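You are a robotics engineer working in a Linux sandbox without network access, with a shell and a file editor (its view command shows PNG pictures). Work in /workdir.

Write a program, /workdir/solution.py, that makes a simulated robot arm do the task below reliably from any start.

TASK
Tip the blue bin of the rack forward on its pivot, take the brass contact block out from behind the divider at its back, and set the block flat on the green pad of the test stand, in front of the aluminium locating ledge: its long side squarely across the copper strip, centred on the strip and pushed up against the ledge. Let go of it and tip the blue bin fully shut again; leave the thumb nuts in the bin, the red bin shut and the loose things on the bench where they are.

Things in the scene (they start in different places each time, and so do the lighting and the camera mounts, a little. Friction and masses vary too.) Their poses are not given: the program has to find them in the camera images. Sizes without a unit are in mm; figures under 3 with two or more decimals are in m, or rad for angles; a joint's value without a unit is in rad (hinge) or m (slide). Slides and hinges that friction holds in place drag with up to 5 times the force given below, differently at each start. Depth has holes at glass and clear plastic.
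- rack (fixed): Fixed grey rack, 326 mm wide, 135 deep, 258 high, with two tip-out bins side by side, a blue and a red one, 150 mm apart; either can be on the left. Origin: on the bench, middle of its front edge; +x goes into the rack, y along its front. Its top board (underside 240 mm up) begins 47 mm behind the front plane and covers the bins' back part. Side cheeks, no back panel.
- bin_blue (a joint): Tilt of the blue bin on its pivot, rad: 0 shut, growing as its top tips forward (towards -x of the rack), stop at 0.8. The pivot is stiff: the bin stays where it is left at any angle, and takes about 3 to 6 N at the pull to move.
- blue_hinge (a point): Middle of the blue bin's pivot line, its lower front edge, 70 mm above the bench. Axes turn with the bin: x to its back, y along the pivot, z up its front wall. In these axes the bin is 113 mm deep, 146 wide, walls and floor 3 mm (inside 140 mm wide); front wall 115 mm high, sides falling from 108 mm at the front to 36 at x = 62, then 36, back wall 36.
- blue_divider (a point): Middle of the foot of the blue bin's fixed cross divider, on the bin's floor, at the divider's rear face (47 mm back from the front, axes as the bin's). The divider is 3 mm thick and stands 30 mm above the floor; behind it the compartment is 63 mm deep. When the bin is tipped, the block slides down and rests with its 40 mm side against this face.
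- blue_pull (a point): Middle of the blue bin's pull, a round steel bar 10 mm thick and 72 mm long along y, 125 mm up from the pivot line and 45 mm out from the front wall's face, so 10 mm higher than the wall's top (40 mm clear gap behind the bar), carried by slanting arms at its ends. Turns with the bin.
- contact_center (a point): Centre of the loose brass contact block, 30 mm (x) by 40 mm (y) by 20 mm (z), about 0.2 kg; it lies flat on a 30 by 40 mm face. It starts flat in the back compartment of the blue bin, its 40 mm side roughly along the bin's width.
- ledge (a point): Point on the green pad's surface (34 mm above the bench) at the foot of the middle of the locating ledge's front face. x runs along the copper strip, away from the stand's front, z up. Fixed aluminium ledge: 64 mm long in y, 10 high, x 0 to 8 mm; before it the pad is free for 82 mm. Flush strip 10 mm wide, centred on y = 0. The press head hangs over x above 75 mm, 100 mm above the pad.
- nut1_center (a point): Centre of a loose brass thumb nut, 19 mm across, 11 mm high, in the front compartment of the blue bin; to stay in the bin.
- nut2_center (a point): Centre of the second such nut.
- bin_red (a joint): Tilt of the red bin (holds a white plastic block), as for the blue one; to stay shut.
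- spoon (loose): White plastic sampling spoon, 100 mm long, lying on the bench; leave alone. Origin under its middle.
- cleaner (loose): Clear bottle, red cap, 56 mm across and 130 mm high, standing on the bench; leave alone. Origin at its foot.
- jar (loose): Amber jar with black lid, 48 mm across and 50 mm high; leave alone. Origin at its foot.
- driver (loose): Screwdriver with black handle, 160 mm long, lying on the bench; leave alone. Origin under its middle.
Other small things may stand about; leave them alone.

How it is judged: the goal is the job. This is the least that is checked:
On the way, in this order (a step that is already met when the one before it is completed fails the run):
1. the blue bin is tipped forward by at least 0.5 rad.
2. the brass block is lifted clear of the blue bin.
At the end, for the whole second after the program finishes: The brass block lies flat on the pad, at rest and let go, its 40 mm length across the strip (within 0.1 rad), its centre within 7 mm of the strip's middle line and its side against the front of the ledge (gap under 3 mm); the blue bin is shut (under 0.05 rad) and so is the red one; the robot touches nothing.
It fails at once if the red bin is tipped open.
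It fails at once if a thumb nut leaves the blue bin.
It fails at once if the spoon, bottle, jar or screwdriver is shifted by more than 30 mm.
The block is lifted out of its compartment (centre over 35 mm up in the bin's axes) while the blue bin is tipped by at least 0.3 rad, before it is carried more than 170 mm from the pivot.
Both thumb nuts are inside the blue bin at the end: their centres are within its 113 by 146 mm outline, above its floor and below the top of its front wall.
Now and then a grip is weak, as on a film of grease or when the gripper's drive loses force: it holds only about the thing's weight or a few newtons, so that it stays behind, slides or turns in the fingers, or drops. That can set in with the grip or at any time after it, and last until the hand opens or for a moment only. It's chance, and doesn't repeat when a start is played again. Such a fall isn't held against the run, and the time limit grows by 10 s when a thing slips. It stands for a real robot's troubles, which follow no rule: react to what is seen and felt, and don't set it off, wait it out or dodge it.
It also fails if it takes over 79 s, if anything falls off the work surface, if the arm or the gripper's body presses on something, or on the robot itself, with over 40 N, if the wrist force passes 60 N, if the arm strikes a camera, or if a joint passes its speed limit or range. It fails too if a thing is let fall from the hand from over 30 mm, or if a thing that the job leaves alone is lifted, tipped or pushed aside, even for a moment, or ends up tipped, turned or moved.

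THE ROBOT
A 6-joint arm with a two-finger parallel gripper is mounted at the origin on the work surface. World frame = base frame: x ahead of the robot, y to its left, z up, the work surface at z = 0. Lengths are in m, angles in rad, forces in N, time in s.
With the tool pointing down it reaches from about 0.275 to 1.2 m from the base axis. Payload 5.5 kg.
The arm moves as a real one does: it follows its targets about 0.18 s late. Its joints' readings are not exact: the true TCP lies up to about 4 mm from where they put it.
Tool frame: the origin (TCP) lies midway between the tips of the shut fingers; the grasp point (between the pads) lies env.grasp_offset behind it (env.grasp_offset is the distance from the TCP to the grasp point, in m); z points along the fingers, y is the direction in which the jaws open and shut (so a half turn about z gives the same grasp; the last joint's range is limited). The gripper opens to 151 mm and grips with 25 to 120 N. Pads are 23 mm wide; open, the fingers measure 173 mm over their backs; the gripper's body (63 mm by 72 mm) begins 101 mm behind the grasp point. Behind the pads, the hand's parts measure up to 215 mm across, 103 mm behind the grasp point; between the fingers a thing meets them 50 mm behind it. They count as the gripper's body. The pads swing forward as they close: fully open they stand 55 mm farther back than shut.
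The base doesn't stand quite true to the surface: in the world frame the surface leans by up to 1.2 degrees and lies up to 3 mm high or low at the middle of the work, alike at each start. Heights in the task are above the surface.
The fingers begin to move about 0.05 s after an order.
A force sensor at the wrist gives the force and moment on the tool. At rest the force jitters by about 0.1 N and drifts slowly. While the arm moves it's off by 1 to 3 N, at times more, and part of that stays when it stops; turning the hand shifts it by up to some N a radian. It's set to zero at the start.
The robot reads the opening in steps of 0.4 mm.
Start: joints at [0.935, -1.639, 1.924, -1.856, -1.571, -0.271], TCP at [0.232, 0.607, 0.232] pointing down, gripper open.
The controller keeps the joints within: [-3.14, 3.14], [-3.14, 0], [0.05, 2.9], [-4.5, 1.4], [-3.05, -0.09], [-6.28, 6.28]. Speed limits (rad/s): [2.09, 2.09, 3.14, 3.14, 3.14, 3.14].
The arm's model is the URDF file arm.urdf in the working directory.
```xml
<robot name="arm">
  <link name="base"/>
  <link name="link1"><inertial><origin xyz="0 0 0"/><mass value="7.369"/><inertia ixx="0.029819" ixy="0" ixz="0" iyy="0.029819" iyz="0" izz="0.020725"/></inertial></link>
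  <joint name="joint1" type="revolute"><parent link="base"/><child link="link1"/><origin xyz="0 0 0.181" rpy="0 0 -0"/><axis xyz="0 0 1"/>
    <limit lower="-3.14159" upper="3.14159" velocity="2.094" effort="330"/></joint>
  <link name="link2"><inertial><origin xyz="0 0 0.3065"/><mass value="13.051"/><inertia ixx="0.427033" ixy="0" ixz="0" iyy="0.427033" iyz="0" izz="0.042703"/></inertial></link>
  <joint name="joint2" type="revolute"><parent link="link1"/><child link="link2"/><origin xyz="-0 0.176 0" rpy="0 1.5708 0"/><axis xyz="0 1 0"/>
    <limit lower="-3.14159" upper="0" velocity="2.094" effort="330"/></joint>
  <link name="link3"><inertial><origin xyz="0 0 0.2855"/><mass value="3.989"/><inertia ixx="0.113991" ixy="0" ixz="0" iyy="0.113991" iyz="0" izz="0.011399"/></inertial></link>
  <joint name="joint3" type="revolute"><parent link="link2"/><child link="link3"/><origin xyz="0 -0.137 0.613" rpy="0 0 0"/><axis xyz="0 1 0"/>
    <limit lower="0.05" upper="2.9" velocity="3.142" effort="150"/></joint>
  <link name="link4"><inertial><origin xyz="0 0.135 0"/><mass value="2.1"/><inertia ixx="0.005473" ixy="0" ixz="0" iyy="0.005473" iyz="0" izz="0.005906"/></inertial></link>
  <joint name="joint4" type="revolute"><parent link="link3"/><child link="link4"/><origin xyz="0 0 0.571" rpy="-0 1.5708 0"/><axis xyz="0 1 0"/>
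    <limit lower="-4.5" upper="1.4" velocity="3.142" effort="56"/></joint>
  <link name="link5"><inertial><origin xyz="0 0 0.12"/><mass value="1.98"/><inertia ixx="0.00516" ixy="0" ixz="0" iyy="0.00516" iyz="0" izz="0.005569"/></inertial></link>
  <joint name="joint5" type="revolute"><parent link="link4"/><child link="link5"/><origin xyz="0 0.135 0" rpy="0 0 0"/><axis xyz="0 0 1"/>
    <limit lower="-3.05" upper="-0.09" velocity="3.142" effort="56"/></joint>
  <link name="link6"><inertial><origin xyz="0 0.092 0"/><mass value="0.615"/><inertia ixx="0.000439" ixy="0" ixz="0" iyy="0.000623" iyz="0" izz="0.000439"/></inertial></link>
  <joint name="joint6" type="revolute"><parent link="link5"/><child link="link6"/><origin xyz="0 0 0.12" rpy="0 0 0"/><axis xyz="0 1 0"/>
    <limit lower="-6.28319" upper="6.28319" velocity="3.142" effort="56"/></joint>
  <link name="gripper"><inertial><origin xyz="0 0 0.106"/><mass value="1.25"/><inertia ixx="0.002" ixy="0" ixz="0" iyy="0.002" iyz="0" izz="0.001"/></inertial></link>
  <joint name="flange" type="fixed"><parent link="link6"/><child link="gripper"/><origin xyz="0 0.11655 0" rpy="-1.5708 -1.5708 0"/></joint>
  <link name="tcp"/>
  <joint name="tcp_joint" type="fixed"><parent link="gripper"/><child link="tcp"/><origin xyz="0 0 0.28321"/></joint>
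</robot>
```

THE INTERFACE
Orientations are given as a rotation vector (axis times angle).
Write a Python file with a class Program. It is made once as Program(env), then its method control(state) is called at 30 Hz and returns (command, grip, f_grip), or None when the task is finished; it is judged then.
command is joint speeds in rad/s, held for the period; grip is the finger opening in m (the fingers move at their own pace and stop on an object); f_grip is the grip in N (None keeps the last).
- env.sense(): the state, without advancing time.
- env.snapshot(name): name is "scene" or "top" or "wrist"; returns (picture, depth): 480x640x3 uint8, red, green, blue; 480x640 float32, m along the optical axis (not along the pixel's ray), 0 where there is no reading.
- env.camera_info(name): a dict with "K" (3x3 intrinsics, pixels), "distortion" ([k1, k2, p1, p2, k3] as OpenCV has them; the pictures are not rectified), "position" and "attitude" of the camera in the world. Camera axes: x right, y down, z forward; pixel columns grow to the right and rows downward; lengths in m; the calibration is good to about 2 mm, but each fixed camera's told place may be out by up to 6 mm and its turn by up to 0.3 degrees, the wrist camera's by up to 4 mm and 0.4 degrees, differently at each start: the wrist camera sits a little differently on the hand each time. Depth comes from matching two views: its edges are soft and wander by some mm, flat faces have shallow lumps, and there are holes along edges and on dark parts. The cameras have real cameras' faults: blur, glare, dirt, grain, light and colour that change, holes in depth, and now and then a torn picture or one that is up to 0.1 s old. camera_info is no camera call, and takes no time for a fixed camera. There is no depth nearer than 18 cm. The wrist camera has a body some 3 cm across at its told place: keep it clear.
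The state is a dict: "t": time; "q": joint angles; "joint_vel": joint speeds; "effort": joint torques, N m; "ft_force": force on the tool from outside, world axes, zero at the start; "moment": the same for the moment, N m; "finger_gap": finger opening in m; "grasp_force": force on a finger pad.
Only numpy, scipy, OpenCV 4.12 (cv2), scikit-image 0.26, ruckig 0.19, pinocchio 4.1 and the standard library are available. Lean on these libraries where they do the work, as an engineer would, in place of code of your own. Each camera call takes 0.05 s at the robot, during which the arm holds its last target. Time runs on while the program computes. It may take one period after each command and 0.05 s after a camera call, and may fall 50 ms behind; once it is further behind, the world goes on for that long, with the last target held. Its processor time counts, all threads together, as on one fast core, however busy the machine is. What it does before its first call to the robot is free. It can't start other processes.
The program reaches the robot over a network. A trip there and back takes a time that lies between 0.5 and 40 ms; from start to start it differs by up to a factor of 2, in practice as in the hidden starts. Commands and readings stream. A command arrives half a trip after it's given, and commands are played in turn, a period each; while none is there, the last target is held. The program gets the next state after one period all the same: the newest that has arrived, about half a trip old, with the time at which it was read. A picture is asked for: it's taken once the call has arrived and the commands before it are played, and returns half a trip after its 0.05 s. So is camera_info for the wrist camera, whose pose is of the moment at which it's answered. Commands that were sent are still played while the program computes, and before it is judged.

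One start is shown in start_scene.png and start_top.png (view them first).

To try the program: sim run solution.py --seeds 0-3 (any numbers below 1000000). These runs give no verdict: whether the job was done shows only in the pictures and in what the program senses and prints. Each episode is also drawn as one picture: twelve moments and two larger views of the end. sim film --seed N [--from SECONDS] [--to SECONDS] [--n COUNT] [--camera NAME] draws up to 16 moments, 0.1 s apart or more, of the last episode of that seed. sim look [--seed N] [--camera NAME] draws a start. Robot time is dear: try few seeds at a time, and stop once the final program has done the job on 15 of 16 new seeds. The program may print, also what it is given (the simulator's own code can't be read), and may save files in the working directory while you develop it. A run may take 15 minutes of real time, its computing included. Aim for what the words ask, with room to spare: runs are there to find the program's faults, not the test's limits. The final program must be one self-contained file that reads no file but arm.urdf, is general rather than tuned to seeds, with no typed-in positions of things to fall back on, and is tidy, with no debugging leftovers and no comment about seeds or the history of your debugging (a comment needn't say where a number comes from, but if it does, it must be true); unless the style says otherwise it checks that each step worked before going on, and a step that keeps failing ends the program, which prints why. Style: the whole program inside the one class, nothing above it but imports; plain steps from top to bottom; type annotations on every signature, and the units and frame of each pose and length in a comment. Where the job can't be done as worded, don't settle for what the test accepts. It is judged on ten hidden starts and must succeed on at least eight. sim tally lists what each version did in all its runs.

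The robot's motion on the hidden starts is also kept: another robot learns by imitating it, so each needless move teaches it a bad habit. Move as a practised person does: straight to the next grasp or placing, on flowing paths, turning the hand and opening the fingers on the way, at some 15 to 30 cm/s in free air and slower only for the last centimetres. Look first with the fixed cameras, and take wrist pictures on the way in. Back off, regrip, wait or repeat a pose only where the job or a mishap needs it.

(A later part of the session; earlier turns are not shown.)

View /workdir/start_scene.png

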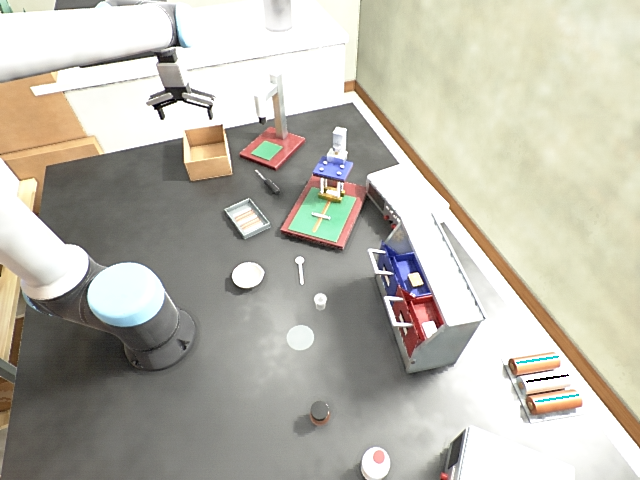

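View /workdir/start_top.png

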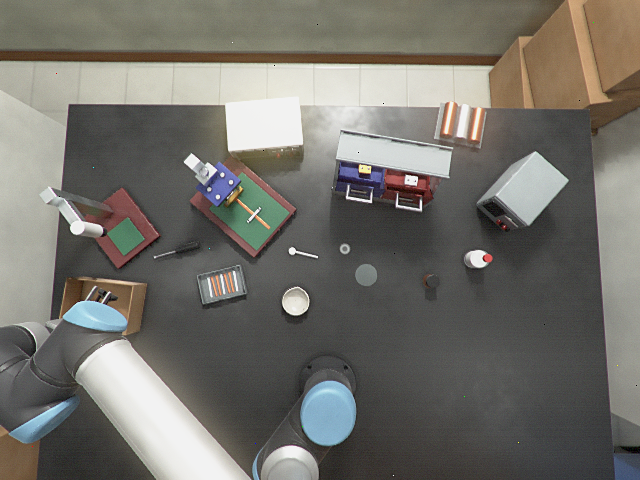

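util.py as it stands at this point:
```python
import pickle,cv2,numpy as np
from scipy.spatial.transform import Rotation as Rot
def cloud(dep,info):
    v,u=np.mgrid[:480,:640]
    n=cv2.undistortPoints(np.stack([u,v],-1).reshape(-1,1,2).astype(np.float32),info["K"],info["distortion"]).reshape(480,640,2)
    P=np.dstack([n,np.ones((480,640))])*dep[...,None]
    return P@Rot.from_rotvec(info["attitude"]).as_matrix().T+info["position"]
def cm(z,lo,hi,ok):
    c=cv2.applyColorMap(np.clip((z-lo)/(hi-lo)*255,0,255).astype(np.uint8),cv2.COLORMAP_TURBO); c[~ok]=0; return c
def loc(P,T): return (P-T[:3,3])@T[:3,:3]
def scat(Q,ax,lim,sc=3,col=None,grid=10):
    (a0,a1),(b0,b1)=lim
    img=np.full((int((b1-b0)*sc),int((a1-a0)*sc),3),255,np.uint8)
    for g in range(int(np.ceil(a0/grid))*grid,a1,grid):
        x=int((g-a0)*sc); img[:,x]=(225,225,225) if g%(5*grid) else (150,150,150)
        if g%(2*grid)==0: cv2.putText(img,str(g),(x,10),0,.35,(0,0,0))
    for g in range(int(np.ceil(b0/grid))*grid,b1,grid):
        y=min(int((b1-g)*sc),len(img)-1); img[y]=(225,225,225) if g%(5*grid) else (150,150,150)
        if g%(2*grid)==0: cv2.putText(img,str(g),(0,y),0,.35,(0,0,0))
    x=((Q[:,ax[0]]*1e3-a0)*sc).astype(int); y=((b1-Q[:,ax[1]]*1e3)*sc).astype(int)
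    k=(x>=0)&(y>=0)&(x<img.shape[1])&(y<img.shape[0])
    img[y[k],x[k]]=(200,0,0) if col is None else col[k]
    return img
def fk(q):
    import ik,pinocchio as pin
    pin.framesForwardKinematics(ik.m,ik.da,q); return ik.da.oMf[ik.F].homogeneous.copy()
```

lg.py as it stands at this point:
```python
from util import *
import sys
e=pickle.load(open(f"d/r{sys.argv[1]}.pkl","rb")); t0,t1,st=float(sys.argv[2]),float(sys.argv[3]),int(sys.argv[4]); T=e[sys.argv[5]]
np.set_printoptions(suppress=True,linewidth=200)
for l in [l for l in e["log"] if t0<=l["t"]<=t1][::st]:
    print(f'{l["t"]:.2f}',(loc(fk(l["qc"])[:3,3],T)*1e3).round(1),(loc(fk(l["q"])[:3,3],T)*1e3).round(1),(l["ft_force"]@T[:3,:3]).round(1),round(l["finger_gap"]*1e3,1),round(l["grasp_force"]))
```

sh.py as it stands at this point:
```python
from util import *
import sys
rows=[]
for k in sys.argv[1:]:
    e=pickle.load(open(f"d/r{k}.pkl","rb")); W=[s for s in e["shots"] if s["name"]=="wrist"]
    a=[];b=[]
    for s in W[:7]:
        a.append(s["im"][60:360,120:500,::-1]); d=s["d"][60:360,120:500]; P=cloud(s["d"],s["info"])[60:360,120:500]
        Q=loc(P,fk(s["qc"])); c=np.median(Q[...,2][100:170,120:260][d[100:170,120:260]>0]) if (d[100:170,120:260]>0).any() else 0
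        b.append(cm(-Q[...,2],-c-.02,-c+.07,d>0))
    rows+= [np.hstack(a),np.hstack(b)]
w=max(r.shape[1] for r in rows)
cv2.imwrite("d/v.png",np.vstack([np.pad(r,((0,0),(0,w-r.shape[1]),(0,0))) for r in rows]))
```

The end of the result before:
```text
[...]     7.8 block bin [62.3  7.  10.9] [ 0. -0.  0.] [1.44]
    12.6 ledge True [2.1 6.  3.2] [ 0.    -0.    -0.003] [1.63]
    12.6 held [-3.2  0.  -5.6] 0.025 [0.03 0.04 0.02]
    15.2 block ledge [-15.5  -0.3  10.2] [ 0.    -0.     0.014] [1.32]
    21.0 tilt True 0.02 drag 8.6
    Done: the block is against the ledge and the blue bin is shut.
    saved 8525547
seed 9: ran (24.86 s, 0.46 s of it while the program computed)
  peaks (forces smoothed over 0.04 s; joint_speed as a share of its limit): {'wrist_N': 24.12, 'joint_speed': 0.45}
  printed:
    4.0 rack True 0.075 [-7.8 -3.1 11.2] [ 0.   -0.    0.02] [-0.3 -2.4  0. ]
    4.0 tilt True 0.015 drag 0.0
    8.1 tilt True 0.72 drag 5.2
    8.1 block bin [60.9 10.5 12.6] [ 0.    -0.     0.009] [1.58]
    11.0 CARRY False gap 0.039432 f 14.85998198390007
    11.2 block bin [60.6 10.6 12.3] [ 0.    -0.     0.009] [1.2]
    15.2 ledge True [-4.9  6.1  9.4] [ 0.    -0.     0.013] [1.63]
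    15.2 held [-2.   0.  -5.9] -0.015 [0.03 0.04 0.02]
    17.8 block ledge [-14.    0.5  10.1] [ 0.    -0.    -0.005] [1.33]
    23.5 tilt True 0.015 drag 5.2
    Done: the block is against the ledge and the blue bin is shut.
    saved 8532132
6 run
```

```bash
cd /workdir; cat > pk.py <<'E'
from util import *
import sys
img=np.full((200*len(sys.argv[1:]),1800,3),255,np.uint8)
for i,k in enumerate(sys.argv[1:]):
    L=pickle.load(open(f"d/r{k}.pkl","rb"))["log"]; t=np.array([l["t"] for l in L]); sc=1780/max(t[-1],25)
    P=np.array([fk(l["q"])[:3,3] for l in L]); v=np.r_[0,np.linalg.norm(np.diff(P,axis=0),axis=1)/np.maximum(np.diff(t),.02)]
    for s in range(int(t[-1])+1): cv2.line(img,(int(s*sc),200*i),(int(s*sc),200*i+195),(230,230,230)); cv2.putText(img,str(s),(int(s*sc),200*i+12),0,.4,(0,0,0))
    for f in (20,40): cv2.line(img,(0,200*i+195-f*3),(1800,200*i+195-f*3),(200,200,200))
    for y,c in (([np.linalg.norm(l["ft_force"])*3 for l in L],(0,0,255)),(v*600,(255,0,0)),([l["grasp_force"]*3 for l in L],(0,170,0))):
        cv2.polylines(img,[np.c_[t*sc,200*i+195-np.array(y)].astype(np.int32)],False,c,1)
cv2.imwrite("d/v2.png",img)
E
python3 pk.py 8503755 8502704 8505786 8504116 8525547 8532132; python3 sh.py 8505786 8532132; python3 lg.py 8503755 4.4 8 2 hinge; python3 lg.py 8503755 19.5 23 2 hinge
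```

View /workdir/d/v2.png

View /workdir/d/v.png

```text
4.53 [-78.   -2.8 168.4] [-78.   -2.8 168.4] [-0.3  1.8 -0.5] 0.0 0
4.60 [-77.1  -2.8 167.9] [-78.   -2.8 168.4] [-0.5  1.8 -0.5] 0.0 0
4.67 [-73.8  -2.6 166.4] [-77.7  -2.8 168.2] [-0.6  1.8 -0.5] 0.0 0
4.73 [-67.4  -2.2 163.5] [-76.4  -2.7 167.7] [-0.9  1.8 -0. ] -0.0 0
4.80 [-58.6  -1.7 159.6] [-73.4  -2.6 166.5] [-1.1  1.5  0.5] 0.0 0
4.87 [-49.   -1.1 155.2] [-68.2  -2.3 164.2] [-0.9  2.7  0.7] 0.0 0
4.93 [-40.   -0.6 150.8] [-61.2  -2.  161.1] [-1.3  1.8 -0. ] -0.0 0
5.00 [-33.   -0.3 146.4] [-53.1  -1.6 157.4] [-0.5  2.1 -0.2] 0.0 0
5.07 [-28.7  -0.1 142. ] [-45.2  -1.1 153.3] [-0.5  2.6 -0.8] -0.0 0
5.13 [-26.4  -0.  137.6] [-38.3  -0.8 149. ] [ 0.4  2.4 -0.2] 0.0 0
5.20 [-24.8  -0.  133.2] [-33.1  -0.5 144.5] [ 0.3  1.7 -0.8] 0.0 0
5.27 [-23.2  -0.  128.8] [-29.4  -0.3 140.1] [ 0.4  1.7 -0.3] 0.0 0
5.33 [-21.8  -0.  124.4] [-26.7  -0.2 135.7] [ 0.1  1.5 -0.4] 0.0 0
5.40 [-21.3   0.  120.6] [-24.6  -0.1 131.3] [-0.4  1.8 -0.5] 0.0 0
5.47 [-22.4  -0.  117.5] [-23.1  -0.  127. ] [-0.1  1.6 -0.6] 0.0 0
5.53 [-25.4  -0.  115.3] [-22.5  -0.1 123.2] [ 0.5  1.8 -1. ] 0.0 0
5.60 [-29.5   0.  113.6] [-23.3  -0.1 119.8] [ 0.5  2.3 -0.6] 0.0 0
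5.67 [-33.8   0.  111.9] [-24.6  -0.2 118. ] [ 6.8  4.2 12.4] 0.0 5
5.73 [-38.1   0.  110.2] [-26.7  -0.3 117.1] [ 6.6  4.6 13.1] 0.0 5
5.80 [-42.3   0.  108.2] [-30.3  -0.4 115.4] [ 5.7  4.  12.8] 0.0 5
5.87 [-46.5   0.  106.1] [-34.3  -0.4 113.5] [ 5.   3.3 11.9] 0.0 5
5.93 [-50.6   0.  103.9] [-38.5  -0.4 111.5] [ 4.5  3.3 11.5] 0.0 5
6.00 [-54.5  -0.  101.4] [-42.6  -0.4 109.4] [ 4.5  3.1 11.4] 0.0 4
6.07 [-58.4  -0.   98.9] [-46.7  -0.4 107.2] [ 4.3  3.6 11. ] 0.0 4
6.13 [-62.2  -0.   96.1] [-50.8  -0.4 104.7] [ 3.9  3.7 10.5] 0.0 4
6.20 [-65.9  -0.   93.3] [-54.8  -0.4 102.2] [ 3.6  3.9 11. ] 0.0 4
6.27 [-69.4  -0.   90.2] [-58.6  -0.4  99.5] [ 3.2  3.1 10.3] 0.0 4
6.33 [-72.9  -0.   87.1] [-62.4  -0.4  96.6] [ 2.4  3.1 10. ] 0.0 4
6.40 [-76.2  -0.   83.8] [-66.1  -0.4  93.6] [ 3.8  3.1 10.1] 0.0 4
6.47 [-79.3  -0.   80.4] [-69.6  -0.4  90.5] [2.5 2.6 8.9] 0.0 4
6.53 [-82.4  -0.   76.9] [-73.   -0.4  87.2] [2.9 3.2 9. ] 0.0 4
6.60 [-85.3  -0.   73.2] [-76.3  -0.4  83.8] [2.2 3.3 9.1] 0.0 3
6.67 [-88.   -0.   69.4] [-79.4  -0.4  80.3] [2.3 2.7 8.9] 0.0 3
6.73 [-90.6  -0.   65.6] [-82.4  -0.4  76.7] [1.6 3.7 8.6] 0.0 3
6.80 [-92.9  -0.   61.9] [-85.3  -0.4  73. ] [1.3 3.3 8.2] 0.0 3
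6.87 [-94.6  -0.   59.1] [-87.9  -0.5  69.2] [1.5 2.6 8. ] 0.0 3
6.93 [-95.5  -0.   57.5] [-90.3  -0.4  65.6] [1.6 3.2 8.2] 0.0 3
7.00 [-95.9  -0.   57. ] [-92.2  -0.4  62.7] [1.6 1.9 7.3] 0.0 3
7.07 [-95.9  -0.   56.9] [-93.5  -0.4  60.7] [2.1 1.3 7. ] 0.0 3
7.13 [-95.8  -0.   57. ] [-94.2  -0.4  59.5] [3.4 1.3 6.2] 0.0 4
7.20 [-95.3  -0.   57.8] [-94.6  -0.4  58.9] [3.7 1.4 6.2] 0.0 4
7.27 [-94.4  -0.   60. ] [-94.6  -0.4  58.8] [3.6 1.3 5.1] -0.0 3
7.33 [-94.4   0.   64.4] [-94.7  -0.3  59.1] [ 4.6  0.2 -1.8] -0.0 2
7.40 [-96.4  -0.   71.1] [-94.9  -0.1  60.4] [-0.2  1.9 -1.6] -0.0 0
7.47 [-100.3   -0.    79.3] [-95.3  -0.   63.8] [ 0.2  2.2 -1.5] -0.0 0
7.53 [-102.8   -0.    88.4] [-96.8  -0.1  69.2] [ 0.3  2.  -1.1] 0.0 0
7.60 [-100.1    0.    97.7] [-98.8  -0.1  76.4] [-0.2  2.1 -0.1] 0.0 0
7.67 [-91.9   0.  106.2] [-99.6  -0.2  84.7] [-0.7  2.5 -0.2] 0.0 0
7.73 [-80.5   0.  112.4] [-97.2  -0.2  93.3] [-1.1  1.4  0.3] 1.5 0
7.80 [-69.1  -0.  115.6] [-91.4  -0.2 101. ] [-0.7  1.9 -0.3] 11.5 0
7.87 [-58.2  -0.  116.7] [-83.1  -0.3 107.3] [-0.5  2.3  0.6] 22.3 0
7.93 [-47.7   0.  117.1] [-73.5  -0.3 111.5] [-1.4  2.6 -0.5] 33.1 0
8.00 [-38.3   0.  117.4] [-63.5  -0.4 114.2] [-1.5  2.7 -0.4] 43.5 0
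19.50 [-121.8   -0.    41.2] [-128.8    0.7   36.2] [-0.5  1.4 -1.7] 0.0 0
19.57 [-119.7   -0.    45.4] [-126.1    0.4   37.4] [-0.8  1.5 -1.4] 0.0 0
19.63 [-117.5   -0.    49.5] [-123.6    0.2   40.2] [-0.3  1.3 -0.6] -0.0 0
19.70 [-115.1   -0.    53.5] [-121.9    0.2   42.7] [-17.8   0.5  -1.1] 0.0 7
19.77 [-112.7   -0.    57.5] [-120.     0.1   45.9] [-32.9   2.6   7.9] 0.0 11
19.83 [-110.4   -0.    61.5] [-117.7    0.1   49.8] [-26.1   2.6   6.9] 0.0 9
19.90 [-107.8   -0.    65.4] [-115.3    0.1   53.9] [-26.1   2.    6.3] 0.0 9
19.97 [-105.1   -0.    69.1] [-112.7    0.1   58. ] [-23.7   2.3   6.5] 0.0 8
20.03 [-102.2   -0.    72.8] [-110.1    0.    62. ] [-20.5   2.6   5.8] -0.0 7
20.10 [-99.2  -0.   76.3] [-107.4    0.    65.9] [-18.    2.3   4.3] -0.0 7
20.17 [-96.   -0.   79.7] [-104.5    0.    69.7] [-15.4   2.2   4. ] -0.0 6
20.23 [-92.7   0.   82.9] [-101.5   -0.    73.3] [-14.5   2.3   3.2] -0.0 6
20.30 [-89.2   0.   86. ] [-98.4  -0.   76.8] [-14.    1.2   3.2] -0.0 5
20.37 [-85.6   0.   89. ] [-95.1  -0.   80.2] [-13.8   1.5   3.7] -0.0 5
20.43 [-81.9   0.   91.8] [-91.7  -0.1  83.5] [-13.7   1.8   3.9] -0.0 5
20.50 [-78.1   0.   94.5] [-88.1  -0.1  86.7] [-14.2   1.2   5.4] -0.0 5
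20.57 [-74.2   0.   97. ] [-84.4  -0.1  89.7] [-13.2   1.4   5.1] -0.0 5
20.63 [-70.3   0.   99.4] [-80.6  -0.1  92.5] [-13.8   1.5   6.1] -0.0 5
20.70 [-66.4   0.  101.6] [-76.8  -0.2  95.2] [-12.3   1.2   5.1] -0.0 4
20.77 [-63.2   0.  103.3] [-72.9  -0.2  97.7] [-11.7   1.1   5. ] -0.0 4
20.83 [-61.1   0.  104.4] [-69.1  -0.2 100. ] [-11.    1.1   5.1] -0.0 4
20.90 [-60.    0.  104.9] [-65.9  -0.2 101.8] [-10.1   0.6   4.6] -0.0 4
20.97 [-59.5   0.  105.2] [-63.5  -0.2 103.1] [-9.2  0.6  3.9] -0.0 4
21.03 [-59.    0.  105.5] [-61.8  -0.2 104. ] [-9.9  0.3  3.8] -0.0 4
21.10 [-58.5   0.  105.7] [-60.7  -0.2 104.5] [-9.7  0.1  3.6] -0.0 4
21.17 [-58.1   0.  105.9] [-60.   -0.2 104.9] [-9.8 -0.2  3.3] -0.0 4
21.23 [-57.6   0.  106.2] [-59.3  -0.2 105.3] [-9.5 -0.2  3.2] -0.0 4
21.30 [-57.1   0.  106.4] [-58.8  -0.2 105.5] [-9.5 -0.3  3.5] -0.0 4
21.37 [-56.6   0.  106.6] [-58.3  -0.2 105.8] [-9.5 -0.1  3.3] -0.0 4
21.43 [-56.1   0.  106.9] [-57.8  -0.2 106. ] [-9.3 -0.4  3.2] -0.0 4
21.50 [-55.7   0.  107.1] [-57.3  -0.2 106.2] [-9.4 -0.3  2.9] -0.0 4
21.57 [-55.2   0.  107.3] [-56.8  -0.2 106.5] [-9.3 -0.4  2.7] -0.0 3
21.63 [-54.7   0.  107.6] [-56.4  -0.2 106.6] [-12.5  -0.6   3. ] -0.0 5
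21.70 [-54.2  -0.  107.8] [-56.2  -0.2 106.6] [-19.4  -0.6   6.5] 0.0 8
21.77 [-55.2   0.  107.6] [-56.1  -0.2 106.6] [-25.7  -0.3   9.3] 0.0 10
21.83 [-56.4   0.  107.1] [-56.1  -0.2 106.6] [-25.   -0.3   9.2] 0.0 10
21.90 [-56.4   0.  107.1] [-56.4  -0.3 106.7] [-15.8  -0.9   4.7] 0.0 6
21.97 [-56.4   0.  107.1] [-56.5  -0.2 106.7] [-9.6 -1.6  1.7] -0.0 4
22.03 [-56.7   0.  106.8] [-56.6  -0.2 106.8] [-6.4 -1.  -0.2] -0.0 3
22.10 [-57.6  -0.  106. ] [-56.7  -0.2 106.7] [-4.2 -0.6  0.1] 0.0 2
22.17 [-59.3   0.  106.4] [-56.9  -0.1 106.7] [-0.   2.  -0.2] 0.0 0
22.23 [-61.2  -0.  110.2] [-57.6  -0.  106.6] [ 0.   2.  -0.9] 0.0 0
22.30 [-62.9  -0.  118. ] [-59.    0.  107.4] [-0.   1.7 -1.7] 0.0 0
22.37 [-64.4   0.  128.1] [-60.7   0.1 110.6] [ 0.4  2.3 -2. ] 0.0 0
22.43 [-65.8   0.  138.7] [-62.3   0.1 116.5] [-0.5  2.7 -1.8] 0.0 0
22.50 [-67.2   0.  149.2] [-63.6   0.  124.5] [-0.2  2.1 -1.2] 0.0 0
22.57 [-68.5   0.  158.7] [-64.9  -0.1 133.8] [-0.   1.8 -1.2] 0.0 0
22.63 [-69.4   0.  165.5] [-66.1  -0.1 143.5] [-0.3  1.6  0.2] 0.0 0
22.70 [-69.9   0.  169. ] [-67.3  -0.2 152.5] [-0.5  1.4  0.5] 0.0 0
22.77 [-70.    0.  169.9] [-68.2  -0.2 159.7] [-1.1  1.7  1.3] 0.0 0
22.83 [-70.   0. 170.] [-68.8  -0.2 164.6] [-0.8  1.3  0.5] 0.0 0
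22.90 [-70.   0. 170.] [-69.3  -0.1 167.3] [-0.3  1.6  0.2] -0.0 0
22.97 [-70.   0. 170.] [-69.6  -0.1 168.7] [-0.3  1.7 -0.2] 0.0 0
```

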